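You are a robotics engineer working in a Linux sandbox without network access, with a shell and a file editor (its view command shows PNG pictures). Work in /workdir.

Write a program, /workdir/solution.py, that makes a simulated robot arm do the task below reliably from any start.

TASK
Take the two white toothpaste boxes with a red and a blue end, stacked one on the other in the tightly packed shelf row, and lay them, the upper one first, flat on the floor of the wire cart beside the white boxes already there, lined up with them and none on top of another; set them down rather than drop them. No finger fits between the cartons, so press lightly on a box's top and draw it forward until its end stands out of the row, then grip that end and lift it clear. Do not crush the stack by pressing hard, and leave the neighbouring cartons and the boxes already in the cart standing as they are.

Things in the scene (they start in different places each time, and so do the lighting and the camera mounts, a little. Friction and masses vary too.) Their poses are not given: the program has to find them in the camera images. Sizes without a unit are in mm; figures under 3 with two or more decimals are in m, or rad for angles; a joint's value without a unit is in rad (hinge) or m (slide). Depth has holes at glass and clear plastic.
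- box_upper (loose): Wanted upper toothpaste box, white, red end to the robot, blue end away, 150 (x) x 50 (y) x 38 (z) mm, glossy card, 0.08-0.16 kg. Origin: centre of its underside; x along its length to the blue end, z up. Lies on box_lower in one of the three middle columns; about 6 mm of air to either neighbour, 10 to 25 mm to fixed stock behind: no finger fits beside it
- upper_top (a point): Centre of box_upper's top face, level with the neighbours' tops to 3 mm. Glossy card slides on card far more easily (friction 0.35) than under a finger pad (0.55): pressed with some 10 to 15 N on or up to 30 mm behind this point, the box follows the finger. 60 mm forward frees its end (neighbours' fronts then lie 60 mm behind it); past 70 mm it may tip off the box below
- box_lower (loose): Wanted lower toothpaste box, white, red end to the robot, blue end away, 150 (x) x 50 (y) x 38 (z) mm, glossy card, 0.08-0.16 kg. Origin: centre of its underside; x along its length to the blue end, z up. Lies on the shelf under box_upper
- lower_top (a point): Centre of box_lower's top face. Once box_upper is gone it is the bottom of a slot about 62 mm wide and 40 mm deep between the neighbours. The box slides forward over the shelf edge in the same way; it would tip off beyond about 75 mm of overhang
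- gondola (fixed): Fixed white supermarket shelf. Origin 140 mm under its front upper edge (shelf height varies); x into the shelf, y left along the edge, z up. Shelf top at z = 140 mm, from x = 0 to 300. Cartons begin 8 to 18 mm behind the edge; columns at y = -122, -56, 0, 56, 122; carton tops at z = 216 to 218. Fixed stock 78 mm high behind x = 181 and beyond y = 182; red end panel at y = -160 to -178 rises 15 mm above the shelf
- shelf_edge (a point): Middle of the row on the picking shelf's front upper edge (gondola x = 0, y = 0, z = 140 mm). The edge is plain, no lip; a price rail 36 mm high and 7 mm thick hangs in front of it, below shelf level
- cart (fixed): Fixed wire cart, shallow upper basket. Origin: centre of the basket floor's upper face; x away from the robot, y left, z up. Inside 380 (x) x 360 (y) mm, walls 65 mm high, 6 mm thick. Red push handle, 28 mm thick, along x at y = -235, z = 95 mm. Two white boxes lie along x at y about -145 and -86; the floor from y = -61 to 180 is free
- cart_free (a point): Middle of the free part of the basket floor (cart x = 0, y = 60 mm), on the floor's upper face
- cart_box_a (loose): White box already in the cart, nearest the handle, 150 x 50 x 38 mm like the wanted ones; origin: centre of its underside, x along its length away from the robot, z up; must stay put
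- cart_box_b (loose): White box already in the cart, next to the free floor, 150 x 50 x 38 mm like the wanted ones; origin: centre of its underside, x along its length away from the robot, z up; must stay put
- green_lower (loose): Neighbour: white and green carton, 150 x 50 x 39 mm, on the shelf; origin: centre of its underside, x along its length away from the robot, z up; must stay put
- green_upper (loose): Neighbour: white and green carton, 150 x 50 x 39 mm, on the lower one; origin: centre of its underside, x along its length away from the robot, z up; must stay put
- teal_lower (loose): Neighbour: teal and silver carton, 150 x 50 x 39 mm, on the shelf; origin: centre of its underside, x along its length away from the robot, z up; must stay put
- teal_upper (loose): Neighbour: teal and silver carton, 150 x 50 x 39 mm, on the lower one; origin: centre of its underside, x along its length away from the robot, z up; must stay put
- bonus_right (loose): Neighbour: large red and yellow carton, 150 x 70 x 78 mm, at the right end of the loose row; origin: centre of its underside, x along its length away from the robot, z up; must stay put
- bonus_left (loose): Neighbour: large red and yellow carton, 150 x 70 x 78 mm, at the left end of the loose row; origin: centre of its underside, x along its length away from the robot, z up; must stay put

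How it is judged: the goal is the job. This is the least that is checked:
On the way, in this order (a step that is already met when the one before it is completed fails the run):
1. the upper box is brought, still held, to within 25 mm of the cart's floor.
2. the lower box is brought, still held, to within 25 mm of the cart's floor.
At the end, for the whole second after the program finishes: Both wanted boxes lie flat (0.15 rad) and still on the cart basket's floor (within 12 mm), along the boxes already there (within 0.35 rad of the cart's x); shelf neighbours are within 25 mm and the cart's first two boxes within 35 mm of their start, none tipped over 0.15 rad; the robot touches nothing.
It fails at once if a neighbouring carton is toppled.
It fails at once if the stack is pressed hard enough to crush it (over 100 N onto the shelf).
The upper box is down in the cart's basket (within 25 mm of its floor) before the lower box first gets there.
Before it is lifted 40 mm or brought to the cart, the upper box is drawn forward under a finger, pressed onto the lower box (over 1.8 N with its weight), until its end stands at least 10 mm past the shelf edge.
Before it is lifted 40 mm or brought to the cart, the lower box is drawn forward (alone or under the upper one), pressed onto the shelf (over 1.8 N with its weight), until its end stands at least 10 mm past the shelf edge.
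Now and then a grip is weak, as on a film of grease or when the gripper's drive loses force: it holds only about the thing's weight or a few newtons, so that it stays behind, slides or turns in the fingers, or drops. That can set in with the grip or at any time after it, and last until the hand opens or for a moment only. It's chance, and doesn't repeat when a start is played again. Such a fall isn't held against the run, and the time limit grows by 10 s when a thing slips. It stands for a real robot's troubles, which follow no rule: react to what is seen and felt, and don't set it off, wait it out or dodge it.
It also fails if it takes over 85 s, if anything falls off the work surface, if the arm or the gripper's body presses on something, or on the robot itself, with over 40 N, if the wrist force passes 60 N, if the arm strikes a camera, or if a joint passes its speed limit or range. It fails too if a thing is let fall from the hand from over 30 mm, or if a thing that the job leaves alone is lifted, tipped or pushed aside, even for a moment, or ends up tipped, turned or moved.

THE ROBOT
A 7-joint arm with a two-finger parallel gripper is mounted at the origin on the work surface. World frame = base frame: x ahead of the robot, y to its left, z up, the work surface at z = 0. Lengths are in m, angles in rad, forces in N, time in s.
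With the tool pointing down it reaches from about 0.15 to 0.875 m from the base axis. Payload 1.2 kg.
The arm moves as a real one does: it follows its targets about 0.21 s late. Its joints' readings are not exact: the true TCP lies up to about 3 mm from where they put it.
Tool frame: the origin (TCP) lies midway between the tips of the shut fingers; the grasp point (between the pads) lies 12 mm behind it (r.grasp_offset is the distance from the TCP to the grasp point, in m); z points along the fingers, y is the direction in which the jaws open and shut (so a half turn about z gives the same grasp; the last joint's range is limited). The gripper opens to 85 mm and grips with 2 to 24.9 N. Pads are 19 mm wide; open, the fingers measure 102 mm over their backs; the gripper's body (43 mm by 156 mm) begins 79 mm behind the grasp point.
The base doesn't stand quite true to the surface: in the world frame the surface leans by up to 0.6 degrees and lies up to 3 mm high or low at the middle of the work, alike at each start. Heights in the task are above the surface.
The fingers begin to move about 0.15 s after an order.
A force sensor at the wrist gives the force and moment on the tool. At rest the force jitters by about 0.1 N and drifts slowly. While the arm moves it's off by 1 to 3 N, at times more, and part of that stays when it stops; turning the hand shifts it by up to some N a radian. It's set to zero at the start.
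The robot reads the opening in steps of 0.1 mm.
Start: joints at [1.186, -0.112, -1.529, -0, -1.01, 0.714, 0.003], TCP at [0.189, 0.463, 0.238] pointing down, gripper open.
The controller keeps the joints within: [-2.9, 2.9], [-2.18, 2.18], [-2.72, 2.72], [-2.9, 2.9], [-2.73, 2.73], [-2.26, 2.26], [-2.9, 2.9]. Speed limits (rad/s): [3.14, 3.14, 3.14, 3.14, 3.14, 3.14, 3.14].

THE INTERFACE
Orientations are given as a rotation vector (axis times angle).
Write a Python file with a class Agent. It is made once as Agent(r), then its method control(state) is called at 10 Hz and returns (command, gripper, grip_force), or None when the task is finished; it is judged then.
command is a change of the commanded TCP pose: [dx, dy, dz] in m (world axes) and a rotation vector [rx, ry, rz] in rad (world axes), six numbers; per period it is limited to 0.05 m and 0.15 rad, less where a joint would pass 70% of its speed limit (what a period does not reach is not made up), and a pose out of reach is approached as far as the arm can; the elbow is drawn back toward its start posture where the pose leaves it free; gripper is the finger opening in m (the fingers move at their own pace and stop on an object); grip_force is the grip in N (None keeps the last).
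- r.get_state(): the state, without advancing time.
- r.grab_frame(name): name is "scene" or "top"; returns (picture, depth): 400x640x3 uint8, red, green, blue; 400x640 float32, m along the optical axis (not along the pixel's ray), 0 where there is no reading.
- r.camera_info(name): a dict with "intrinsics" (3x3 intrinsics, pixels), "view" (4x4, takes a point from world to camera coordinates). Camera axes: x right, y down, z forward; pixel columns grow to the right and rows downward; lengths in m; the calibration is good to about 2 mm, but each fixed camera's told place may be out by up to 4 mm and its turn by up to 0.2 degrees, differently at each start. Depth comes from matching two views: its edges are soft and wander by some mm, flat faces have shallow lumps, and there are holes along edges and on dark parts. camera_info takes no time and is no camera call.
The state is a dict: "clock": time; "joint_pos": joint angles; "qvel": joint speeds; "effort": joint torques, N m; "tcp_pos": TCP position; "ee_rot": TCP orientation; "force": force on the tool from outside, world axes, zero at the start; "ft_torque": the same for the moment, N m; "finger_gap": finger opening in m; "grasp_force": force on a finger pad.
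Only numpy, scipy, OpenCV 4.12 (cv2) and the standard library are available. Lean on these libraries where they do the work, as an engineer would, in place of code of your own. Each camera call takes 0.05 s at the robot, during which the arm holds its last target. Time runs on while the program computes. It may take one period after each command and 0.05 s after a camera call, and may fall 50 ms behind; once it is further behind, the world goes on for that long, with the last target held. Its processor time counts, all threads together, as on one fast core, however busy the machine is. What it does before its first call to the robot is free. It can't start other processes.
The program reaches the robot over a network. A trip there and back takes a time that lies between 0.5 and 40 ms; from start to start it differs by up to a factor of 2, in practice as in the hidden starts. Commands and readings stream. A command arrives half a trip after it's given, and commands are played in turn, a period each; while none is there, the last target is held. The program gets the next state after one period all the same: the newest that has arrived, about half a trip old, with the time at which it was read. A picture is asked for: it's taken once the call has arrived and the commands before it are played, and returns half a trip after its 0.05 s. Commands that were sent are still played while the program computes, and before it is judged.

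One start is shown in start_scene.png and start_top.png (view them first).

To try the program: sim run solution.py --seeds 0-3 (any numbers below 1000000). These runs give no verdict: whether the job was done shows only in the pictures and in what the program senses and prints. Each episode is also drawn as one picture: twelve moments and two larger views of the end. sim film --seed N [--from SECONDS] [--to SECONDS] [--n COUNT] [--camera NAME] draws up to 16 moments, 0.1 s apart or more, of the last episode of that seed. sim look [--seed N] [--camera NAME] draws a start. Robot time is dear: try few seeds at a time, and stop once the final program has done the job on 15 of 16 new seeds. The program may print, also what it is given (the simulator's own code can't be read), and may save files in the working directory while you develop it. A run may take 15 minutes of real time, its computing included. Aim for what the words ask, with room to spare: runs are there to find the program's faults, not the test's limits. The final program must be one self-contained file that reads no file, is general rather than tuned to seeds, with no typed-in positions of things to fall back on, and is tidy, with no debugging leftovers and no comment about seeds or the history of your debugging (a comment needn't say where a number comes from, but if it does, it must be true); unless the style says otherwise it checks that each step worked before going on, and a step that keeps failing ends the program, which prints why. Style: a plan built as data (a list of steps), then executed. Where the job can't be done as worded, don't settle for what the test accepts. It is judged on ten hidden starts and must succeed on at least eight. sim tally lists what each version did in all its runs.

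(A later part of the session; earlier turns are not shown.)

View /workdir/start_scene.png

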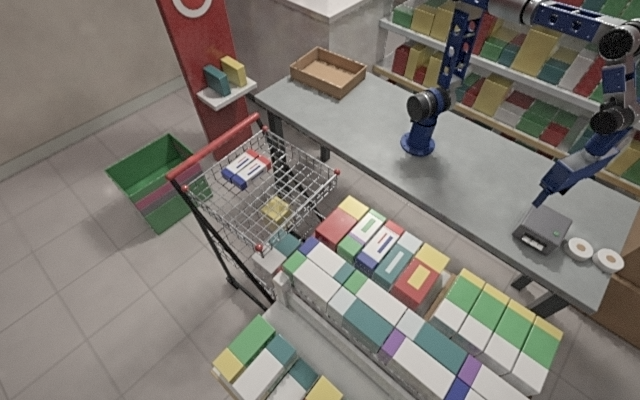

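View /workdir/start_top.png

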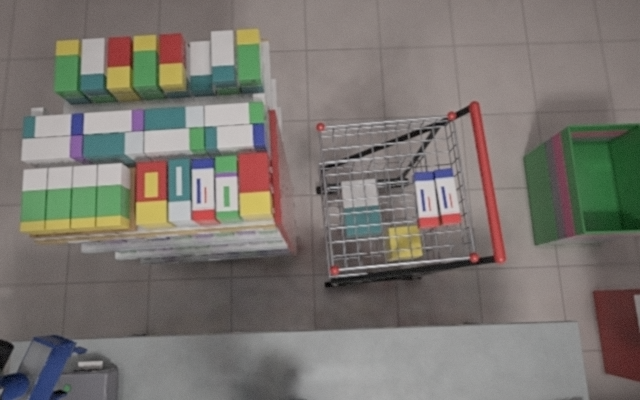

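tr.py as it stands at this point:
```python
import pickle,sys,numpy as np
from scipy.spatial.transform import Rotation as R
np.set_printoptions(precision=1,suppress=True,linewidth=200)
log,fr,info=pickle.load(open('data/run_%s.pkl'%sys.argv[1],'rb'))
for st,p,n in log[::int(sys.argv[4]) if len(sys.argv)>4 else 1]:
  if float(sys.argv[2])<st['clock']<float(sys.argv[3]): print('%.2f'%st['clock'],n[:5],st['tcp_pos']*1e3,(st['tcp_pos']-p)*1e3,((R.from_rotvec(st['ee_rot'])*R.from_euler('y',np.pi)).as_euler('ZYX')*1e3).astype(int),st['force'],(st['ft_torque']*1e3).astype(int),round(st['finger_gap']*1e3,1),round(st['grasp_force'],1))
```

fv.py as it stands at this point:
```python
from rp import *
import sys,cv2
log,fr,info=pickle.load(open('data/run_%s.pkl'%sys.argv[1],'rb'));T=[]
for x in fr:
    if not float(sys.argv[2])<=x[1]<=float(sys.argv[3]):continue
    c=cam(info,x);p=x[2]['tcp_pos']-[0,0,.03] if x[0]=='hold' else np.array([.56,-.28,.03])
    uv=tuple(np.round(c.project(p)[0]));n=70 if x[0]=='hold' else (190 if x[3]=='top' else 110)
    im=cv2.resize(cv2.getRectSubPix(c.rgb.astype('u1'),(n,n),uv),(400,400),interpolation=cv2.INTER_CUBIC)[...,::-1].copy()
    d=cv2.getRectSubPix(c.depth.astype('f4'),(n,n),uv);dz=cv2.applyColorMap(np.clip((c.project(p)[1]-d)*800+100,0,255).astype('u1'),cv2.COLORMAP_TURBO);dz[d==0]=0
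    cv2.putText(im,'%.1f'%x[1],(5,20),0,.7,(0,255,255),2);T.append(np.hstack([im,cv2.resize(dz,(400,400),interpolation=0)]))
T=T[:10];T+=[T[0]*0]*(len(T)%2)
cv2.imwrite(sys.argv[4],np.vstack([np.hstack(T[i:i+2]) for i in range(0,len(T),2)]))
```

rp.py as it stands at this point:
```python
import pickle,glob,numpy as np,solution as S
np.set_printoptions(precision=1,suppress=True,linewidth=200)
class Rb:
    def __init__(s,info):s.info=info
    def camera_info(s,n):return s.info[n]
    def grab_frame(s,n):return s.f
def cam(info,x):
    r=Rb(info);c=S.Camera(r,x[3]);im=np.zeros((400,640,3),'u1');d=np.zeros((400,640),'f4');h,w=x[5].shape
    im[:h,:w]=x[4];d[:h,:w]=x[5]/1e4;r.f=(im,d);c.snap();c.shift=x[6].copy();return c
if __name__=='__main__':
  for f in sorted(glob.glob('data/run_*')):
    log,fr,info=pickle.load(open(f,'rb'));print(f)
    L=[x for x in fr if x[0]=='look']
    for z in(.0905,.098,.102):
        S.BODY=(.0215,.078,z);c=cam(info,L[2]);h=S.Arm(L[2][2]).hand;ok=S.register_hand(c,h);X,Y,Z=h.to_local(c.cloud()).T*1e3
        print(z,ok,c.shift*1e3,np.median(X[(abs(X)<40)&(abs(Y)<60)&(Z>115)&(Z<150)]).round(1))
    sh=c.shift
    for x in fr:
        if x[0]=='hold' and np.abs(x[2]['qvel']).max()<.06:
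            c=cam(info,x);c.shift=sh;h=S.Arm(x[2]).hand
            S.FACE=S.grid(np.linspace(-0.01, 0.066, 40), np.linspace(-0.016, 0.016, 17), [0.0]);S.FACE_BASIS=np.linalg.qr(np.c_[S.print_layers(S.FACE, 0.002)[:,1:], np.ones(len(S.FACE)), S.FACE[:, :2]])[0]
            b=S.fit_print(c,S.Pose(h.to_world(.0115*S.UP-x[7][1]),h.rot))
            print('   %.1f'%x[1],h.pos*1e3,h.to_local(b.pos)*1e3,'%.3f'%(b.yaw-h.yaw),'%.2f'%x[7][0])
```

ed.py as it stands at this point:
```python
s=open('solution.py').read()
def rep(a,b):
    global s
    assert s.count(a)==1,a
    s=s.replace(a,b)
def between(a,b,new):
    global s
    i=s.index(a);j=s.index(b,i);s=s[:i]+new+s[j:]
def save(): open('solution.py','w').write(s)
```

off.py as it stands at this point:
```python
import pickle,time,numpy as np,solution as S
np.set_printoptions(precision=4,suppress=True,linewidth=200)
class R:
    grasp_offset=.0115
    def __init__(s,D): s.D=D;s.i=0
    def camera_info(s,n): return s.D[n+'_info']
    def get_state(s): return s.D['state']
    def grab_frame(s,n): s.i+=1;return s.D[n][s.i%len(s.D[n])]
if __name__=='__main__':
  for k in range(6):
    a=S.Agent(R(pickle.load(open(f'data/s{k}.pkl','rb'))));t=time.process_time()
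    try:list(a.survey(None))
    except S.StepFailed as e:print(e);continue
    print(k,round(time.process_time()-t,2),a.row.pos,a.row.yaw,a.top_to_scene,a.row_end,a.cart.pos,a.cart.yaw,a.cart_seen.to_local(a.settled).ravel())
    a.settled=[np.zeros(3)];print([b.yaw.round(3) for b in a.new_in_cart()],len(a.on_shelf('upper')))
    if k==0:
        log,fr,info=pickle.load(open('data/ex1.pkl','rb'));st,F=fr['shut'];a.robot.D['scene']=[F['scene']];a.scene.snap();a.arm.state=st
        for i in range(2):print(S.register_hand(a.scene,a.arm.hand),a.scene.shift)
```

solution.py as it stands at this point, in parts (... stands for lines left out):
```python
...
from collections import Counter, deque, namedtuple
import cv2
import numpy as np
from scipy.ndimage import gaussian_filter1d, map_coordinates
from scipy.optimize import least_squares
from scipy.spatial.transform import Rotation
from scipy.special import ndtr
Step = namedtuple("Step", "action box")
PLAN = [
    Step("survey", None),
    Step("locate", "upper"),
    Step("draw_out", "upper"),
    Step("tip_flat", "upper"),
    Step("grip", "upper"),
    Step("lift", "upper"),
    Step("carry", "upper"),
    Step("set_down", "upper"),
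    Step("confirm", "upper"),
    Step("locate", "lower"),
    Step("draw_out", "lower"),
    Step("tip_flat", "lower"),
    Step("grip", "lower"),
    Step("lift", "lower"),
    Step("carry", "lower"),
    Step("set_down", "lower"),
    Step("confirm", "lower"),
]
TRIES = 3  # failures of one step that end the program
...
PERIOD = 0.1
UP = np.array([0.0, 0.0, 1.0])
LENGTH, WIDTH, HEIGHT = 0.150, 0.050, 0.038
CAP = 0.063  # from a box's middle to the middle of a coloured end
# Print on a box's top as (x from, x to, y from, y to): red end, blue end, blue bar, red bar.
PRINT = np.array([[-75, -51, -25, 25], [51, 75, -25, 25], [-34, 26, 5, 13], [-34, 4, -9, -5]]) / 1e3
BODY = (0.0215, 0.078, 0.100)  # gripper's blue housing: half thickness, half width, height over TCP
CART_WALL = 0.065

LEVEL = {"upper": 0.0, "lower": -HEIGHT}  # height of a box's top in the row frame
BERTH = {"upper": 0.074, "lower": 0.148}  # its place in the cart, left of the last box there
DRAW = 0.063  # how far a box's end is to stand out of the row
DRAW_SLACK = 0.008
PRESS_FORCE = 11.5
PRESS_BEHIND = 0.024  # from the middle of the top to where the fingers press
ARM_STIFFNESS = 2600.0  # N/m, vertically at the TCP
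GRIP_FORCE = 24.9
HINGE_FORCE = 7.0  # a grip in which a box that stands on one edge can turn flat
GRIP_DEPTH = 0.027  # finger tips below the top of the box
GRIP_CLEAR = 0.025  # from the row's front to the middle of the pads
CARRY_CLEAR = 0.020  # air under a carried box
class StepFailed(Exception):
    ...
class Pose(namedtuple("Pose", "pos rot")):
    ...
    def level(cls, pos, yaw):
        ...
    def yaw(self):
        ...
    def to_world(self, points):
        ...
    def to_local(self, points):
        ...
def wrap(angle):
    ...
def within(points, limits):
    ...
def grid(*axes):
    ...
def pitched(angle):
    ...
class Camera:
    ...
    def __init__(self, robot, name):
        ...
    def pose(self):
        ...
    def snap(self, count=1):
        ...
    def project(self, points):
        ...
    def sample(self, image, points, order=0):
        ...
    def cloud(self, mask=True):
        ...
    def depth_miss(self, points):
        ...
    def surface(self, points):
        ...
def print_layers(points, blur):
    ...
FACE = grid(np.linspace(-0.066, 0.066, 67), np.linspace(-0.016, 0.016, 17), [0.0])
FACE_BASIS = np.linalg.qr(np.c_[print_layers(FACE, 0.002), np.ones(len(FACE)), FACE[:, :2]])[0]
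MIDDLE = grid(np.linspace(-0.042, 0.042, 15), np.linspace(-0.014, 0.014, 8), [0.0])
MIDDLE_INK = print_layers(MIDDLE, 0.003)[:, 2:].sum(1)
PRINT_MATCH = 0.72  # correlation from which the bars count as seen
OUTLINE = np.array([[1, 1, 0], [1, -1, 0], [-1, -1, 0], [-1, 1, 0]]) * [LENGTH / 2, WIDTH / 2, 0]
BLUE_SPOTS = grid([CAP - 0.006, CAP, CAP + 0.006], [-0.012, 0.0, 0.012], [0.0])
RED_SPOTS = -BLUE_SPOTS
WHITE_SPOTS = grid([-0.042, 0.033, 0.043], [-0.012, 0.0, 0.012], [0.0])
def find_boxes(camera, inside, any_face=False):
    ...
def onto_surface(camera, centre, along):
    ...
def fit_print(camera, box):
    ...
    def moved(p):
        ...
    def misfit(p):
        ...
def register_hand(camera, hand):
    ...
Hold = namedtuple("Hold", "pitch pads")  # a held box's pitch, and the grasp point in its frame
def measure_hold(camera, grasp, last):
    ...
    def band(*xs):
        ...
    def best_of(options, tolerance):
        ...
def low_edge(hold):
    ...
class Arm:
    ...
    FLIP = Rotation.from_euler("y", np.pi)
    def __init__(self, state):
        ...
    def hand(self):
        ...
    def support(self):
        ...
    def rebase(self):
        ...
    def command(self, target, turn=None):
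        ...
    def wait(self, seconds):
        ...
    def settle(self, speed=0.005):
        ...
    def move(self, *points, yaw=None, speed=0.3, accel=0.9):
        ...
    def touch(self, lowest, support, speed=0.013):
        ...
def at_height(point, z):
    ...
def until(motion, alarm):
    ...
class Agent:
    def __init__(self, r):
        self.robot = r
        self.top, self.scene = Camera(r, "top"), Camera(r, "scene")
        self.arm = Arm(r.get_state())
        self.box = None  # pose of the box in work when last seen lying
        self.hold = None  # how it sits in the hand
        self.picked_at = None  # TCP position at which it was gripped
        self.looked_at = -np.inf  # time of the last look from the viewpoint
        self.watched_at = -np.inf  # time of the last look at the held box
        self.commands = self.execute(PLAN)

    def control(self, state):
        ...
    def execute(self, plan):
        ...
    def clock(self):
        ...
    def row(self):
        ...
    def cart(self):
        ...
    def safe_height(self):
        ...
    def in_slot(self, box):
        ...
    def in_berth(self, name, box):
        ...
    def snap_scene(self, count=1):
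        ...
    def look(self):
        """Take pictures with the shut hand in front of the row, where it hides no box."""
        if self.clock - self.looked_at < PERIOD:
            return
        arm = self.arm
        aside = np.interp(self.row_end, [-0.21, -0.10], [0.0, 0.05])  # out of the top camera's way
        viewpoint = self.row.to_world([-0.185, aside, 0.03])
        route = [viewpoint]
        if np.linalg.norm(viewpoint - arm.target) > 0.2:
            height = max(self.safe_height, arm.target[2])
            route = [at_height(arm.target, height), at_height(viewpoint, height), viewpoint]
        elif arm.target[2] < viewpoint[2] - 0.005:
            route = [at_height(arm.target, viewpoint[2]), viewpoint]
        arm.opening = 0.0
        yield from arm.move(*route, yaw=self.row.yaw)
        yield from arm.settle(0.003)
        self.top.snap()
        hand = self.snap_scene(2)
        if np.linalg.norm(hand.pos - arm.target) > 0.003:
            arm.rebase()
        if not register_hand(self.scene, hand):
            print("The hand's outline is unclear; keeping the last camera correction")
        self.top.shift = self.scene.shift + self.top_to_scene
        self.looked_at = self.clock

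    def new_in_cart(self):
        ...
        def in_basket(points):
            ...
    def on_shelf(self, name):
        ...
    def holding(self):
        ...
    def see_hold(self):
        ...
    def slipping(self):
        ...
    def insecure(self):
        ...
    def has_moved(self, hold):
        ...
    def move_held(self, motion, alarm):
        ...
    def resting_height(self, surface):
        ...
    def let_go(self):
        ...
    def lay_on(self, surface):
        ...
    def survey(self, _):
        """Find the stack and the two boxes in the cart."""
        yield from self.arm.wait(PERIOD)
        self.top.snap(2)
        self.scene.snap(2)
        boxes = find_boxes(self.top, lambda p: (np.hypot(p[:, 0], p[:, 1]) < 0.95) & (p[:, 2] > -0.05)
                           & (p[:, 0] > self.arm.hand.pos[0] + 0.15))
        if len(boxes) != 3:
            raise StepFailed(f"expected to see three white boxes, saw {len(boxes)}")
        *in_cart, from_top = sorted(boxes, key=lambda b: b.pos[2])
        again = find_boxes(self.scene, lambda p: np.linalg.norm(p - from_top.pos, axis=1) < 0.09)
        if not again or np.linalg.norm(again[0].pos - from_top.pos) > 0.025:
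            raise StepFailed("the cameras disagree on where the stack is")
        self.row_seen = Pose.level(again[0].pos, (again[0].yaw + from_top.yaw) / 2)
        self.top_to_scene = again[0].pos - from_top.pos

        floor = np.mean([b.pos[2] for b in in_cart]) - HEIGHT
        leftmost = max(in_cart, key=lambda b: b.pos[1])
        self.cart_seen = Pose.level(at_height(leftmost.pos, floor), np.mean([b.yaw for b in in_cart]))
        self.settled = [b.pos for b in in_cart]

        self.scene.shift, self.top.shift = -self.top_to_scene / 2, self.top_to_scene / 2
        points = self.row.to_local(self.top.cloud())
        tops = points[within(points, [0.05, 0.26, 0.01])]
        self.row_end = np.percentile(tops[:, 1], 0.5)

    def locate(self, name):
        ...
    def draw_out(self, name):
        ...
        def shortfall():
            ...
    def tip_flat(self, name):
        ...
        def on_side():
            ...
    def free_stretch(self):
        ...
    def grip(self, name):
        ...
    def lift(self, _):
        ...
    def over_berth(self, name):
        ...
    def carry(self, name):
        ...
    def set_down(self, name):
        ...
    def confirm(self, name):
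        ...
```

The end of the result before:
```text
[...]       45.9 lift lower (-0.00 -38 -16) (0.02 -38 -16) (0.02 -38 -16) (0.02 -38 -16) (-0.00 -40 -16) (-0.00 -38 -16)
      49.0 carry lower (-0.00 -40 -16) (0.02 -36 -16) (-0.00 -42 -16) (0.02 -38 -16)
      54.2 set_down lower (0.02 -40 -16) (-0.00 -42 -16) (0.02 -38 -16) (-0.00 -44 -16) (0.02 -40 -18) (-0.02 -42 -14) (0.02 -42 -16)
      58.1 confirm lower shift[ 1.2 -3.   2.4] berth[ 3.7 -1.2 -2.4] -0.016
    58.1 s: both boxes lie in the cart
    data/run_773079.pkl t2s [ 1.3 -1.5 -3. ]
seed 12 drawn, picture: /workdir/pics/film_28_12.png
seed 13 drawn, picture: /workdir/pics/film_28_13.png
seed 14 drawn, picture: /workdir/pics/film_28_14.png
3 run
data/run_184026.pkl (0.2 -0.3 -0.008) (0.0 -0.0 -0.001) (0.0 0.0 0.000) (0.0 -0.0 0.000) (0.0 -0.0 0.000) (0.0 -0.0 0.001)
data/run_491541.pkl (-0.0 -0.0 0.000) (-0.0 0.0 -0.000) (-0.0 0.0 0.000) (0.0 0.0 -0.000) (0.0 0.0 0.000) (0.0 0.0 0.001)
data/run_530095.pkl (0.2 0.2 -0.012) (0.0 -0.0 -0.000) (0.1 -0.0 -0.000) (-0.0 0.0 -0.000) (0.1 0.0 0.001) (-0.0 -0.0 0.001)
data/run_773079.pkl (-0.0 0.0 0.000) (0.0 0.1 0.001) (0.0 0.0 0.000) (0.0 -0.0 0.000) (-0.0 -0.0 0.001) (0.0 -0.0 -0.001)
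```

```bash
cd /workdir; for k in 1 2 3; do sed "s/cs\[-1\]/cs[$k]/" nb.py > nb2.py; python3 nb2.py | cut -c1-60; done; python3 tr.py 530095 33.2 37.6; python3 fv.py 773079 39.5 40 b.png; python3 - <<'E'
from rp import *
import cv2
log,fr,info=pickle.load(open('data/run_773079.pkl','rb'))
x=[x for x in fr if x[3]=='top' and 39<x[1]<40][0]
cv2.imwrite('b.png',cv2.resize(x[4][120:300,90:330,::-1],None,fx=4,fy=4,interpolation=cv2.INTER_CUBIC))
E
```

View /workdir/b.png

```text
data/run_184026.pkl (0.1 -0.0 -0.001) (-0.0 0.0 0.000) (-0.0
data/run_491541.pkl (-0.0 -0.0 0.001) (-0.0 0.0 0.000) (-0.0
data/run_530095.pkl (0.2 0.2 -0.013) (0.0 -0.0 0.000) (0.1 0
data/run_773079.pkl (0.0 -0.0 0.000) (0.0 0.0 0.001) (0.0 -0
data/run_184026.pkl (0.0 -0.0 0.001) (-0.0 -0.0 -0.000) (-0.
data/run_491541.pkl (0.0 -0.0 0.001) (0.0 0.0 0.000) (0.0 0.
data/run_530095.pkl (0.2 0.2 -0.012) (0.0 -0.0 0.000) (0.1 0
data/run_773079.pkl (0.0 0.0 0.001) (0.0 0.0 0.000) (0.0 0.0
data/run_184026.pkl (0.1 0.0 0.000) (-0.0 -0.0 -0.000) (0.0 
data/run_491541.pkl (-0.0 0.0 0.000) (-0.0 0.0 0.000) (-0.0 
data/run_530095.pkl (0.2 0.2 -0.013) (0.0 0.0 -0.000) (0.1 -
data/run_773079.pkl (0.0 0.0 0.000) (0.0 0.0 0.001) (0.0 0.0
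33.26 grip  [515.  141.1 124.7] [ 0.  -0.   0.6] [-106    0    0] [ 2.9 -2.5  0.1] [-92 -83  28] 72.0 0.0
33.36 grip  [515.1 141.1 124.4] [ 0.1 -0.   0.3] [-106    0    0] [ 2.7 -2.7  0.2] [-108  -78   28] 72.0 0.0
33.46 grip  [515.  141.1 124.3] [ 0.1 -0.   0.2] [-106    0    0] [ 2.6 -2.3  0.2] [-97 -81  30] 71.8 0.0
33.56 grip  [515.  141.1 124.2] [ 0.  -0.   0.1] [-106    0    0] [ 2.7 -2.7  0.3] [-91 -83  28] 63.0 0.0
33.66 grip  [515.  141.1 124.2] [ 0.  -0.   0.1] [-106    0    0] [ 2.5 -2.6  0.1] [-92 -74  26] 56.7 0.0
33.76 grip  [515.  140.9 124.1] [-0.  -0.2  0. ] [-106    0    0] [ 2.7 -2.9  0. ] [-142  -63   29] 53.3 0.1
33.86 grip  [514.9 140.9 124.1] [-0.1 -0.2 -0. ] [-111    0    0] [ 2.8 -2.9  0.9] [-160  -66   30] 50.2 4.1
33.96 grip  [514.9 140.8 124.1] [-0.  -0.3  0. ] [-110    0    0] [ 2.4 -2.9  0.7] [-172  -53   26] 50.0 24.8
34.06 lift  [515.1 141.  124.1] [ 0.1 -0.1 -1.4] [-107    0    0] [ 3.3 -3.   0.4] [-139  -79   37] 49.8 24.9
34.16 lift  [515.  140.9 124.1] [ 0.1 -0.1 -5.3] [-103    0    0] [ 2.2 -2.5  0.6] [-85 -27  34] 49.8 24.9
34.35 lift  [515.1 140.9 124.1] [  0.1  -0.2 -11.3] [-103    0    0] [ 2.7 -2.4  0.3] [-92 -66  32] 49.8 24.9
34.45 lift  [515.  140.8 124.1] [ -0.   -0.2 -19. ] [-102    0    0] [ 2.5 -2.6  0.3] [-126  -90   40] 49.8 24.9
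34.55 lift  [513.6 140.5 124.7] [ -1.4  -0.6 -27.4] [-103    4   -1] [ 1.8 -2.1 -0.8] [-103  -72   34] 49.8 24.9
34.75 lift  [513.7 140.6 136.3] [ -1.3  -0.5 -25.6] [-111    4   -2] [ 2.9 -2.5 -0.2] [-97 -47  34] 49.8 24.9
34.85 lift  [513.8 140.6 141.6] [ -1.2  -0.4 -30.5] [-109    4   -1] [ 2.4 -1.3 -1.5] [-96 -22  32] 49.8 24.9
34.95 lift  [514.2 140.8 149. ] [ -0.7  -0.3 -33.3] [-108    2   -1] [ 2.4 -3.1 -1.3] [-94 -40  33] 49.8 24.9
35.14 lift  [515.4 141.1 166. ] [  0.5   0.1 -26.1] [-107   -1    0] [ 3.7 -4.1 -0.7] [-90 -49  28] 49.8 24.9
35.24 lift  [514.7 140.9 171.7] [ -0.2  -0.1 -29.3] [-106    0    0] [ 2.4 -3.2 -0.8] [-104  -21   33] 49.8 24.9
35.34 lift  [514.8 141.  179.3] [ -0.2  -0.1 -29.4] [-106    0    0] [ 2.9 -2.6  0.2] [-100  -32   34] 49.8 24.9
35.53 lift  [515.5 141.1 195.4] [  0.5   0.1 -19.3] [-106   -1    0] [ 2.7 -3.2 -0.4] [-95 -38  35] 49.8 24.9
35.63 lift  [514.9 141.  200.4] [ -0.1  -0.1 -18.3] [-106    0    0] [ 2.7 -2.5 -1.8] [-98 -23  33] 49.8 24.9
35.73 lift  [514.9 141.  206. ] [ -0.1  -0.1 -14.1] [-106    0    0] [ 2.2 -2.2 -1.4] [-94 -26  32] 49.8 24.9
35.92 lift  [515.2 141.1 215.6] [ 0.2 -0.  -4.5] [-106    0    0] [ 2.2 -2.5 -0.7] [-102  -24   37] 49.8 24.9
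36.02 lift  [515.  141.  217.7] [-0.  -0.1 -2.4] [-106    0    0] [ 2.4 -3.  -0.6] [-99 -25  30] 49.8 24.9
36.12 lift  [514.9 141.  219. ] [-0.  -0.1 -1.1] [-106    0    0] [ 2.4 -2.8 -1.1] [-93 -31  23] 49.8 24.9
36.32 carry [514.9 141.  219.8] [-2.5  2.8 -0.3] [-106    0    0] [ 2.6 -2.6 -1.3] [-94 -28  30] 49.8 24.9
36.42 carry [514.9 141.  219.9] [-8.7 10.4 -0.2] [-106    0    0] [ 2.4 -2.3 -1.4] [-95 -23  22] 49.8 24.9
36.52 carry [515.1 140.9 220.3] [-17.4  21.    0.2] [-104    0    0] [ 3.1 -2.8 -1.7] [-95 -24  33] 49.8 24.9
36.72 carry [520.  137.  221.9] [-22.7  29.4   1.8] [-93  -2   1] [ 2.3 -2.4 -1.6] [-45 -35  19] 49.8 24.9
36.82 carry [523.5 131.3 221.3] [-27.4  36.6   1.2] [-102    0    1] [ 2.2 -3.  -1.5] [-75   6  38] 49.8 24.9
36.92 carry [530.5 123.7 220.9] [-19.1  42.8   0.8] [-94   0   1] [ 3.2 -1.5 -1.8] [-69  -8  31] 49.8 24.9
37.11 carry [546.  100.8 220.1] [-2.6 29.8  0. ] [-105    0    0] [ 2.5 -3.7 -1.1] [-87 -53  33] 49.8 24.9
37.21 carry [549.4  90.1 219.9] [ 1.1 22.7 -0.2] [-107   -1   -3] [ 3.2 -4.1 -1.2] [-152  -61   27] 49.8 24.9
37.31 carry [549.9  84.7 219.9] [ 1.2 21.3 -0.2] [-96   0   0] [ 3.1 -2.6 -1.4] [-26 -23  26] 49.8 24.9
37.51 carry [550.6  68.4 221.2] [ 0.4 16.1  1.1] [-100   -2   -3] [ 2.7 -4.5 -2.2] [-177  -27   29] 49.8 24.9
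```

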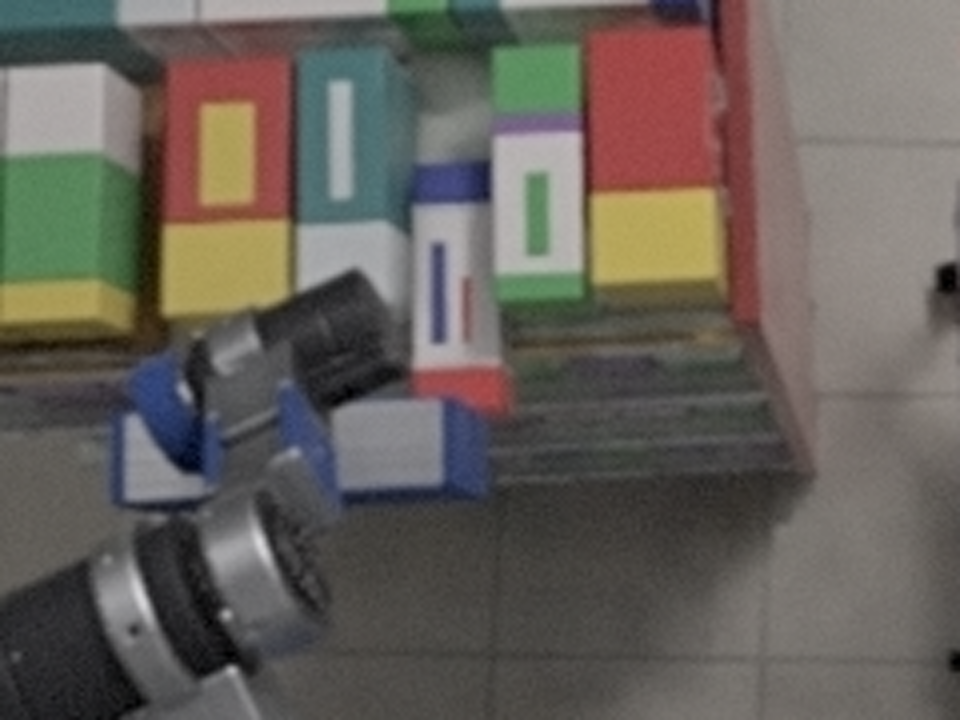

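```bash
cd /workdir; python3 - <<'E'
from ed import *
rep("[-0.185, aside, 0.03]","[-0.198, aside, 0.03]")
rep("[0.0, 0.05])  # out of","[0.01, 0.06])  # out of")
rep('''        if np.linalg.norm(viewpoint - arm.target) > 0.2:''','''        if abs(self.row.to_local(arm.target)[1]) > 0.08:''')
rep('''        self.box = None  # pose''','''        self.row_seen = self.cart_seen = None  # frames as the uncorrected cameras see them
        self.top_to_scene = None  # how far the two cameras disagree on the stack's place
        self.row_end = None  # y of the row's end toward the cart, in the row frame
        self.settled = []  # where the top camera sees the boxes that are to stay in the cart
        self.box = None  # pose''')
between("        boxes = find_boxes(self.top, lambda p: (np.hypot","        if len(boxes) != 3",'''        boxes = find_boxes(self.top, lambda p: (np.hypot(*p.T[:2]) < REACH) & (p[:, 2] > -0.05))
''')
rep("CART_WALL = 0.065\n","CART_WALL = 0.065\nREACH = 0.875\n")
save()
E
OMP_NUM_THREADS=1 python3 off.py | cut -c1-100; awk 'length>100{print FILENAME":"FNR": "length}' solution.py; sed -n '1,75p;290,800p' solution.py
```

```text
0 0.13 [0.6127 0.1321 0.1917] -0.09720871981324004 [-0.0081 -0.0016 -0.0038] -0.0975045488170886 [ 0
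[np.float64(0.046), np.float64(0.026)] 1
True [0.0054 0.0001 0.0019]
True [0.0054 0.0001 0.0019]
1 0.13 [0.6092 0.2708 0.1904] 0.09267389234797538 [ 0.0036 -0.006   0.0022] -0.15620634941781136 [ 0
[np.float64(-0.019), np.float64(-0.003)] 1
2 0.11 [0.6002 0.2504 0.2191] -0.08405645395330631 [-0.0058  0.0025 -0.0065] -0.21118583970744872 [ 
[np.float64(-0.125), np.float64(-0.096)] 1
3 0.16 [0.5886 0.1944 0.2212] 0.02186374452611577 [ 0.0009  0.0035 -0.0054] -0.15358875904239305 [ 0
[np.float64(-0.09), np.float64(-0.054)] 1
4 0.13 [0.6384 0.2667 0.2256] -0.08783100208281004 [0.0003 0.0029 0.0041] -0.21046917101361134 [ 0.5
[np.float64(-0.103), np.float64(-0.089)] 1
5 0.1 [0.623  0.2423 0.2077] -0.041154522606861206 [ 0.0011 -0.0003  0.005 ] -0.1547598950665656 [ 0
[np.float64(-0.093), np.float64(-0.147)] 1
solution.py:298: 105
solution.py:369: 101
solution.py:547: 101
solution.py:607: 102
solution.py:735: 102
solution.py:775: 102
"""Draw two stacked toothpaste boxes out of a packed shelf row and lay them in the cart.

PLAN lists the steps. Each is a generator method of Agent that yields one command per control
period and raises StepFailed when its check fails; the plan then resumes at that box's first
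step, which looks afresh for where the box is.
"""
from collections import Counter, deque, namedtuple

import cv2
import numpy as np
from scipy.ndimage import gaussian_filter1d, map_coordinates
from scipy.optimize import least_squares
from scipy.spatial.transform import Rotation
from scipy.special import ndtr

Step = namedtuple("Step", "action box")
PLAN = [
    Step("survey", None),
    Step("locate", "upper"),
    Step("draw_out", "upper"),
    Step("tip_flat", "upper"),
    Step("grip", "upper"),
    Step("lift", "upper"),
    Step("carry", "upper"),
    Step("set_down", "upper"),
    Step("confirm", "upper"),
    Step("locate", "lower"),
    Step("draw_out", "lower"),
    Step("tip_flat", "lower"),
    Step("grip", "lower"),
    Step("lift", "lower"),
    Step("carry", "lower"),
    Step("set_down", "lower"),
    Step("confirm", "lower"),
]
TRIES = 3  # failures of one step that end the program

# Units: m, rad, N, s.
PERIOD = 0.1
UP = np.array([0.0, 0.0, 1.0])
LENGTH, WIDTH, HEIGHT = 0.150, 0.050, 0.038
CAP = 0.063  # from a box's middle to the middle of a coloured end
# Print on a box's top as (x from, x to, y from, y to): red end, blue end, blue bar, red bar.
PRINT = np.array([[-75, -51, -25, 25], [51, 75, -25, 25], [-34, 26, 5, 13], [-34, 4, -9, -5]]) / 1e3
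BODY = (0.0215, 0.078, 0.100)  # gripper's blue housing: half thickness, half width, height over TCP
CART_WALL = 0.065
REACH = 0.875

LEVEL = {"upper": 0.0, "lower": -HEIGHT}  # height of a box's top in the row frame
BERTH = {"upper": 0.074, "lower": 0.148}  # its place in the cart, left of the last box there
DRAW = 0.063  # how far a box's end is to stand out of the row
DRAW_SLACK = 0.008
PRESS_FORCE = 11.5
PRESS_BEHIND = 0.024  # from the middle of the top to where the fingers press
ARM_STIFFNESS = 2600.0  # N/m, vertically at the TCP
GRIP_FORCE = 24.9
HINGE_FORCE = 7.0  # a grip in which a box that stands on one edge can turn flat
GRIP_DEPTH = 0.027  # finger tips below the top of the box
GRIP_CLEAR = 0.025  # from the row's front to the middle of the pads
CARRY_CLEAR = 0.020  # air under a carried box


class StepFailed(Exception):
    """A step's check failed."""


class Pose(namedtuple("Pose", "pos rot")):
    """A frame in the world. A box's frame lies in the middle of its top, x toward the blue end."""

    @classmethod
    def level(cls, pos, yaw):
        return cls(np.array(pos, float), Rotation.from_euler("z", yaw).as_matrix())

    @property
    def yaw(self):
        score = -60 * np.linalg.norm(pads - last.pads, axis=1)
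        for mask, where in spots:
            points = grasp.to_world((where - pads[:, None]) @ turns)
            miss = camera.depth_miss(points)
            score += (camera.sample(mask, points) / (1 + (miss / tolerance) ** 2)).sum(1)
        return options[np.argmax(score)], score.max()

    slides = last.pads[0] + np.linspace(-0.04, 0.02, 7)
    rough, score = best_of(grid(np.arange(-1.2, 2.5, 0.12), slides, np.linspace(-0.026, 0.004, 4)), 0.01)
    if score < 9:
        return None
    nudges = np.linspace(-0.006, 0.006, 7)
    (pitch, x, z), _ = best_of(rough + grid(np.linspace(-0.14, 0.14, 15), nudges, nudges), 0.004)
    return Hold(pitch, np.array([x, 0.0, z]))


def low_edge(hold):
    """From the grasp point to the low end's bottom edge as it meets a floor, in the hand's frame.

    A box that hangs past the vertical lands on its top edge and rolls over its end face.
    """
    end = np.copysign(LENGTH / 2, hold.pitch)
    if hold.pitch > np.pi / 2:
        return pitched(hold.pitch) @ ([end, 0, 0] - hold.pads) - [HEIGHT, 0, 0]
    return pitched(hold.pitch) @ ([end, 0, -HEIGHT] - hold.pads)


# ---------------------------------------------------------------------------- motion

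class Arm:
    """Keeps the commanded pose and makes the commands that move it, the tool pointing down."""

    FLIP = Rotation.from_euler("y", np.pi)

    def __init__(self, state):
        self.state = state
        self.opening, self.grip_force = state["finger_gap"], GRIP_FORCE
        self.rebase()

    @property
    def hand(self):
        """The measured TCP frame, with z up and y along the jaws."""
        rot = Rotation.from_rotvec(self.state["ee_rot"]) * self.FLIP
        return Pose(np.array(self.state["tcp_pos"]), rot.as_matrix())

    @property
    def support(self):
        return self.state["force"][2]

    def rebase(self):
        """Take the measured pose as the commanded one; at rest in free air this cancels sag."""
        self.target, self.turn = self.hand.pos, Rotation.from_matrix(self.hand.rot)

    def command(self, target, turn=None):
        turn = self.turn if turn is None else turn
        change = np.r_[target - self.target, (turn * self.turn.inv()).as_rotvec()]
        self.target, self.turn = np.array(target), turn
        return change

    def wait(self, seconds):
        for _ in range(round(seconds / PERIOD)):
            yield np.zeros(6)

    def settle(self, speed=0.005):
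        yield from self.wait(0.2)
        for _ in range(12):
            before = self.hand.pos
            yield np.zeros(6)
            if np.linalg.norm(self.hand.pos - before) < speed * PERIOD:
                return

    def move(self, *points, yaw=None, speed=0.3, accel=0.9):
        """Run smoothly through the points at the given mean speed, turning to `yaw` on the way."""
        path = np.array([self.target, *points])
        run = np.r_[0, np.cumsum(np.linalg.norm(np.diff(path, axis=0), axis=1))]
        start = self.turn.as_euler("ZYX")
        end = start.copy()
        if yaw is not None:  # count turns from the arm's bearing, the middle of the wrist's range
            first, last = np.arctan2(path[[0, -1], 1], path[[0, -1], 0])
            start[0], end = first + wrap(start[0] - first), np.array([last + wrap(yaw - last), 0, 0])
        seconds = max(run[-1] / speed, np.sqrt(6 * run[-1] / accel), abs(end[0] - start[0]) / 0.8)
        count = max(int(np.ceil(seconds / PERIOD)), 1)
        for t in np.arange(1, count + 1) / count:
            share = t * t * (3 - 2 * t)
            target = np.array([np.interp(share * run[-1], run, axis) for axis in path.T])
            yield self.command(target, Rotation.from_euler("ZYX", start + share * (end - start)))

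    def touch(self, lowest, support, speed=0.013):
        """Descend slowly until the wrist reads `support`; returns whether it did above `lowest`."""
        while self.support < support:
            if self.hand.pos[2] < lowest or self.target[2] < lowest - 0.008:
                return False
            yield self.command(self.target - speed * PERIOD * UP)
        return True


def at_height(point, z):
    return np.array([point[0], point[1], z])


def until(motion, alarm):
    """Run a motion, breaking off as soon as `alarm()` holds; returns whether it was broken off."""
    for command in motion:
        yield command
        if alarm():
            return True
    return False


# ---------------------------------------------------------------------------- the job

class Agent:
    def __init__(self, r):
        self.robot = r
        self.top, self.scene = Camera(r, "top"), Camera(r, "scene")
        self.arm = Arm(r.get_state())
        self.row_seen = self.cart_seen = None  # frames as the uncorrected cameras see them
        self.top_to_scene = None  # how far the two cameras disagree on the stack's place
        self.row_end = None  # y of the row's end toward the cart, in the row frame
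        self.settled = []  # where the top camera sees the boxes that are to stay in the cart
        self.box = None  # pose of the box in work when last seen lying
        self.hold = None  # how it sits in the hand
        self.picked_at = None  # TCP position at which it was gripped
        self.looked_at = -np.inf  # time of the last look from the viewpoint
        self.watched_at = -np.inf  # time of the last look at the held box
        self.commands = self.execute(PLAN)

    def control(self, state):
        self.arm.state = state
        command = next(self.commands, None)
        return None if command is None else (command, self.arm.opening, self.arm.grip_force)

    def execute(self, plan):
        failures, index = Counter(), 0
        while index < len(plan):
            step = plan[index]
            try:
                yield from getattr(self, step.action)(step.box)
                index += 1
            except StepFailed as why:
                failures[step] += 1
                print(f"{self.clock:.1f} s: {step.action} ({step.box or 'scene'}) failed: {why}")
                if failures[step] == TRIES:
                    print(f"Giving up after {TRIES} tries: {why}")
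                    return
                index = [s.box for s in plan].index(step.box)
        print(f"{self.clock:.1f} s: both boxes lie in the cart")

    # ---- what is known of the scene

    @property
    def clock(self):
        return self.arm.state["clock"]

    @property
    def row(self):
        """The row's frame: where the upper box's top lay at the start."""
        return Pose(self.row_seen.pos + self.scene.shift, self.row_seen.rot)

    @property
    def cart(self):
        """The cart's frame: on its floor, under the box that lay next to the free part."""
        return Pose(self.cart_seen.pos + self.top.shift, self.cart_seen.rot)

    @property
    def safe_height(self):
        """TCP height that clears the row, even with a box lying on it."""
        return self.row.pos[2] + HEIGHT + 0.02

    def in_slot(self, box):
        _, y, z = self.row.to_local(box.pos)
        return abs(y) < 0.015 and z < 0.015 and abs(wrap(box.yaw - self.row.yaw)) < 0.2

    def in_berth(self, name, box):
        error = self.cart.to_local(box.pos) - [0, BERTH[name], HEIGHT]
        return (within(error, [0.04, 0.011, 0.007]) and box.rot[2, 2] > np.cos(0.1)
                and abs(np.sin(box.yaw - self.cart.yaw)) < 0.1)

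    def snap_scene(self, count=1):
        """Take a picture with the scene camera; returns the hand's pose at that moment."""
        before = self.robot.get_state()["tcp_pos"]
        self.scene.snap(count)
        self.arm.state = self.robot.get_state()
        return Pose((before + self.arm.hand.pos) / 2, self.arm.hand.rot)

    def look(self):
        """Take pictures with the shut hand in front of the row, where it hides no box."""
        if self.clock - self.looked_at < PERIOD:
            return
        arm = self.arm
        aside = np.interp(self.row_end, [-0.21, -0.10], [0.01, 0.06])  # out of the top camera's way
        viewpoint = self.row.to_world([-0.198, aside, 0.03])
        route = [viewpoint]
        if abs(self.row.to_local(arm.target)[1]) > 0.08:
            height = max(self.safe_height, arm.target[2])
            route = [at_height(arm.target, height), at_height(viewpoint, height), viewpoint]
        elif arm.target[2] < viewpoint[2] - 0.005:
            route = [at_height(arm.target, viewpoint[2]), viewpoint]
        arm.opening = 0.0
        yield from arm.move(*route, yaw=self.row.yaw)
        yield from arm.settle(0.003)
        self.top.snap()
        hand = self.snap_scene(2)
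        if np.linalg.norm(hand.pos - arm.target) > 0.003:
            arm.rebase()
        if not register_hand(self.scene, hand):
            print("The hand's outline is unclear; keeping the last camera correction")
        self.top.shift = self.scene.shift + self.top_to_scene
        self.looked_at = self.clock

    def new_in_cart(self):
        """Boxes in the cart other than those known to lie there."""
        def in_basket(points):
            return within(self.cart.to_local(points) - [0, 0.086, 0.06], [0.26, 0.2, 0.07])

        boxes = find_boxes(self.top, in_basket, any_face=True)
        known = np.array(self.settled) + self.top.shift
        return [b for b in boxes if np.linalg.norm(known - b.pos, axis=1).min() > 0.025]

    def on_shelf(self, name):
        """Boxes in or on the row, no lower than the named one started; the highest first."""
        for camera in (self.top, self.scene):  # the top camera sees further into the slot
            boxes = find_boxes(camera, lambda p: within(self.row.to_local(p), [0.2, 0.3, 0.08]))
            boxes = [b for b in boxes if self.row.to_local(b.pos)[2] > LEVEL[name] - HEIGHT / 2]
            if boxes:
                break
        return sorted(boxes, key=lambda b: -b.pos[2])

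    # ---- watching the grip

    @property
    def holding(self):
        return self.arm.state["finger_gap"] > HEIGHT - 0.006

    def see_hold(self):
        hand = self.snap_scene()
        self.watched_at = self.clock
        grasp = Pose.level(hand.pos + self.robot.grasp_offset * UP, hand.yaw)
        return measure_hold(self.scene, grasp, self.hold)

    def slipping(self):
        """Whether the fingers have lost the box or two pictures show that it has moved in them."""
        if not self.holding:
            return True
        if self.clock - self.watched_at < 0.28:
            return False
        return all(self.has_moved(self.see_hold()) for _ in range(2))

    def insecure(self):
        """Whether the grip has lost most of its force or the box is slipping."""
        return self.arm.state["grasp_force"] < GRIP_FORCE / 3 or self.slipping()

    def has_moved(self, hold):
        return hold is not None and (abs(hold.pitch - self.hold.pitch) > 0.2
                                     or abs(low_edge(hold)[2] - low_edge(self.hold)[2]) > 0.013)

    def move_held(self, motion, alarm):
        """Move with the box; on an alarm stop and see how it sits. Returns whether all went well."""
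        if not (yield from until(motion, alarm)):
            return True
        yield from self.arm.settle(0.02)
        if not self.holding:
            yield from self.let_go()
            raise StepFailed("the box slipped out of the fingers")
        self.hold = self.see_hold() or self.hold
        return False

    def resting_height(self, surface):
        """TCP height at which the held box meets a surface at the given height."""
        return surface - low_edge(self.hold)[2] - self.robot.grasp_offset

    def let_go(self):
        """Open the fingers just enough and rise clear of the box."""
        arm = self.arm
        arm.opening, arm.grip_force = WIDTH + 0.012, GRIP_FORCE
        yield from arm.wait(0.4)
        yield from arm.move(arm.target + (GRIP_DEPTH + 0.02) * UP)

    def lay_on(self, surface):
        """Lower the held box from just above a surface until it lies flat on it, and let go."""
        arm, hold, free = self.arm, self.hold, self.arm.support
        steep = abs(hold.pitch) > 0.25
        lowest = self.resting_height(surface) - (0.004 if steep else 0.012)
        yield from arm.touch(max(lowest, surface - 0.002), free + 2.5)
        self.hold = hold._replace(pitch=0.0)
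        if arm.hand.pos[2] > self.resting_height(surface) + 0.003:  # only one edge is down
            arm.grip_force = HINGE_FORCE
            yield from arm.wait(0.3)
            if steep:
                frame = Pose.level(at_height(arm.target, arm.hand.pos[2]), arm.hand.yaw)
                swing = [low_edge(hold) - low_edge(hold._replace(pitch=pitch))
                         for pitch in np.linspace(hold.pitch, np.copysign(0.12, hold.pitch), 12)]
                yield from arm.move(*frame.to_world(swing), speed=0.08)
                yield from arm.settle(0.02)
            yield from arm.touch(surface - 0.002, free + 3.5)
        yield arm.command(at_height(arm.target, arm.hand.pos[2]))
        yield from self.let_go()

    # ---- the steps

    def survey(self, _):
        """Find the stack and the two boxes in the cart."""
        yield from self.arm.wait(PERIOD)
        self.top.snap(2)
        self.scene.snap(2)
        boxes = find_boxes(self.top, lambda p: (np.hypot(*p.T[:2]) < REACH) & (p[:, 2] > -0.05))
        if len(boxes) != 3:
            raise StepFailed(f"expected to see three white boxes, saw {len(boxes)}")
        *in_cart, from_top = sorted(boxes, key=lambda b: b.pos[2])
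        again = find_boxes(self.scene, lambda p: np.linalg.norm(p - from_top.pos, axis=1) < 0.09)
        if not again or np.linalg.norm(again[0].pos - from_top.pos) > 0.025:
            raise StepFailed("the cameras disagree on where the stack is")
        self.row_seen = Pose.level(again[0].pos, (again[0].yaw + from_top.yaw) / 2)
        self.top_to_scene = again[0].pos - from_top.pos

        floor = np.mean([b.pos[2] for b in in_cart]) - HEIGHT
        leftmost = max(in_cart, key=lambda b: b.pos[1])
        self.cart_seen = Pose.level(at_height(leftmost.pos, floor), np.mean([b.yaw for b in in_cart]))
        self.settled = [b.pos for b in in_cart]

        self.scene.shift, self.top.shift = -self.top_to_scene / 2, self.top_to_scene / 2
        points = self.row.to_local(self.top.cloud())
        tops = points[within(points, [0.05, 0.26, 0.01])]
        self.row_end = np.percentile(tops[:, 1], 0.5)

    def locate(self, name):
        """Find the box: in the row or, after a slip, on the row or in the cart."""
        yield from self.look()
        boxes = self.on_shelf(name) or self.new_in_cart()
        if not boxes:
            self.looked_at = -np.inf
            raise StepFailed(f"the {name} box is not seen lying on the shelf or in the cart")
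        self.box = boxes[0]

    def draw_out(self, name):
        """Press on the box's top and pull it forward until its end stands out of the row."""
        def shortfall():
            return DRAW + self.row.to_local(self.box.pos)[0] if self.in_slot(self.box) else 0

        if shortfall() < DRAW_SLACK:
            return
        arm, distance, forward = self.arm, shortfall(), -self.row.rot[:, 0]
        top = self.row.pos[2] + LEVEL[name]
        spot = self.box.to_world([PRESS_BEHIND, 0, 0])
        yield from arm.move(at_height(spot, self.row.pos[2] + 0.02), yaw=self.row.yaw)
        yield from arm.move(at_height(spot, top + 0.008))
        yield from arm.settle(0.02)
        free = arm.support
        if not (yield from arm.touch(top - 0.012, free + 2.5)):
            raise StepFailed("the fingers did not meet the top of the box")
        start = arm.hand.pos
        if name == "upper":
            self.scene.shift[2] += start[2] - top
        arm.target = at_height(start, arm.target[2])  # no sideways lag is left after the descent
        yield arm.command(start - PRESS_FORCE / ARM_STIFFNESS * UP)
        yield from arm.wait(0.2)

        under_way = deque([0.0] * 3, maxlen=3)  # strides that the arm has yet to follow
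        for _ in range(50):
            left = distance - (arm.hand.pos - start) @ forward
            if left < 0.0015:
                break
            under_way.append(np.clip(0.6 * (left - sum(under_way)), 0, 0.004))
            ease = np.clip(0.15 * (arm.support - free - PRESS_FORCE) / ARM_STIFFNESS, -3e-4, 1e-3)
            astray = (arm.hand.pos - start) @ self.row.rot[:, 1]
            yield arm.command(arm.target + self.row.rot @ [-under_way[-1], -0.2 * astray, ease])
        # Relax the pull before rising, or the arm springs forward and takes the box along.
        yield from arm.move(at_height(arm.hand.pos, arm.target[2] + 0.002))
        yield from arm.move(at_height(arm.target, self.row.pos[2] + 0.03))
        yield from self.locate(name)
        if shortfall() >= DRAW_SLACK:
            raise StepFailed(f"the box is {shortfall() * 1e3:.0f} mm short of standing out")

    def tip_flat(self, name):
        """If a fall has left the box on its narrow side in the cart, drag its top over sideways."""
        def on_side():
            height = self.cart.to_local(self.box.pos)[2]
            return abs(height - WIDTH) < 0.006 and self.box.rot[2, 2] > np.cos(0.1)

        if not on_side():
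            return
        arm, box = self.arm, self.box
        free_middle = self.cart.to_world([0, BERTH[name] / 2 + 0.11, 0])
        sideways = box.rot[:, 1] * np.sign(box.to_local(free_middle)[1])
        spot = box.pos + 0.015 * sideways
        yield from arm.move(at_height(arm.target, self.safe_height),
                            at_height(spot, self.safe_height), yaw=wrap(2 * box.yaw) / 2)
        yield from arm.move(spot + 0.008 * UP)
        yield from arm.settle(0.02)
        if (yield from arm.touch(spot[2] - 0.01, arm.support + 2.5)):
            yield arm.command(arm.hand.pos - 0.001 * UP)
            yield from arm.move(arm.target + 0.05 * sideways - 0.006 * UP, speed=0.04)
        yield from self.locate(name)
        if on_side():
            raise StepFailed("the box still lies on its narrow side")

    def free_stretch(self):
        """Where along a box outside the slot the fingers have most room, the middle preferred."""
        camera = self.scene if self.box.pos[2] > self.row.pos[2] - HEIGHT else self.top
        x, y, z = self.box.to_local(camera.cloud()).T
        beside = x[(np.abs(np.abs(y) - WIDTH / 2 - 0.014) < 0.007) & (np.abs(z) < GRIP_DEPTH)]
        return min(np.linspace(-0.05, 0.05, 11),
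                   key=lambda along: np.sum(np.abs(beside - along) < 0.015) + 200 * abs(along))

    def grip(self, name):
        """Grip the end that stands out of the row, or a stray box where there is room."""
        arm, box = self.arm, self.box
        if self.in_slot(box):
            box = Pose.level(at_height(box.pos, self.row.pos[2] + LEVEL[name]), box.yaw)
            along = -self.row.to_local(box.pos)[0] - LENGTH / 2 - GRIP_CLEAR
            arm.opening, height = WIDTH + 0.022, arm.target[2]
        else:
            along = self.free_stretch()
            arm.opening, height = WIDTH + 0.014, max(self.safe_height, box.pos[2] + 0.03)
        above = box.to_world([along, 0, 0])
        yield from arm.move(at_height(arm.target, height), at_height(above, height), yaw=box.yaw)
        yield from arm.move(above + 0.012 * UP)
        yield from arm.settle(0.02)
        free = arm.support
        self.picked_at = above - GRIP_DEPTH * UP
        for motion in (arm.move(self.picked_at, speed=0.04), arm.settle(0.02)):
            if (yield from until(motion, lambda: arm.support - free > 5)):
                yield from arm.move(above + 0.02 * UP)
                raise StepFailed("the fingers met something beside the box")
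        for opening in WIDTH + np.array([0.009, 0.006, 0.003, 0.0]):  # meet the box gently
            arm.opening = opening
            yield from arm.wait(PERIOD)
        arm.opening = 0.0
        yield from arm.wait(0.4)
        if not self.holding:
            yield from self.let_go()
            raise StepFailed("the fingers shut on nothing")
        pads = box.to_local(self.picked_at + self.robot.grasp_offset * UP)
        self.hold = Hold(-np.arcsin(box.rot[2, 0]), pads * [1, 0, 1])

    def lift(self, _):
        """Raise the box clear of its neighbours; if it slips, put it back for a new grip."""
        arm = self.arm
        on_shelf = self.row.to_local(self.box.pos)[1] > self.row_end
        under = self.row.pos[2] if on_shelf else self.cart.pos[2] + CART_WALL
        height = max(self.resting_height(under), self.picked_at[2]) + CARRY_CLEAR
        for motion in (arm.move(at_height(arm.target, height), speed=0.07), arm.wait(0.3)):
            if not (yield from self.move_held(motion, self.insecure)):
                free = arm.support
                arm.grip_force = HINGE_FORCE if abs(self.hold.pitch) > 0.1 else GRIP_FORCE
                yield from until(arm.move(self.picked_at, speed=0.04), lambda: arm.support - free > 5)
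                yield from arm.settle(0.02)
                yield from self.let_go()
                raise StepFailed("the grip did not hold, so the box was put back")

    def over_berth(self, name):
        """TCP position at which the held box's low edge stands where it belongs in the cart."""
        edge = [np.copysign(LENGTH / 2, self.hold.pitch), BERTH[name], 0]
        return self.cart.to_world(edge - low_edge(self.hold)) - self.robot.grasp_offset * UP

    def carry(self, name):
        """Take the box along the top of the row and on over its place in the cart.

        If the grip fails over the row, the box is rested there for a new grip. Past the row's
        end the cart is the nearest support, so the hand goes on without halting for pictures.
        """
        arm, row = self.arm, self.row
        height, inward, last = arm.target[2], self.hold.pads[0] - 0.02, self.row_end + 0.03
        side = row.to_local(arm.target)[1]
        if side > last + 0.04:
            route = row.to_world([[inward, side - 0.04, 0], [inward, last, 0]])
            motion = arm.move(*(at_height(p, height) for p in route), yaw=row.yaw, speed=0.12)
            if not (yield from self.move_held(motion, self.insecure)):
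                beside_slot = min(row.to_local(arm.target)[1], -WIDTH - 0.014)
                rest = at_height(row.to_world([inward, beside_slot, 0]), height)
                yield from arm.move(rest, speed=0.1)
                yield from arm.settle(0.02)
                yield from self.lay_on(row.pos[2])
                raise StepFailed("the grip did not hold, so the box was rested on the row")
        yield from arm.move(at_height(self.over_berth(name), height), yaw=self.cart.yaw)

    def set_down(self, name):
        """Lower the box onto the cart's floor, allowing for any slip, and let go."""
        arm = self.arm
        yield from arm.wait(0.3)
        yield from self.move_held(arm.wait(PERIOD), self.slipping)
        free = arm.support
        for _ in range(2 * TRIES):
            goal = self.over_berth(name) + 0.012 * UP
            motion = arm.move(at_height(goal, max(goal[2], arm.target[2])), goal, speed=0.14)
            if (yield from self.move_held(motion, lambda: arm.support > free + 5 or self.slipping())):
                yield from arm.settle(0.02)
                if (yield from self.move_held(arm.wait(PERIOD), self.slipping)):
                    break
        yield from self.lay_on(self.cart.pos[2])

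    def confirm(self, name):
        """Check from above that the box lies flat and lined up in its place."""
        yield from self.look()
        placed = [b for b in self.new_in_cart() if self.in_berth(name, b)]
        if not placed:
            raise StepFailed(f"the {name} box does not lie flat in its place")
        self.settled.append(placed[0].pos - self.top.shift)
```

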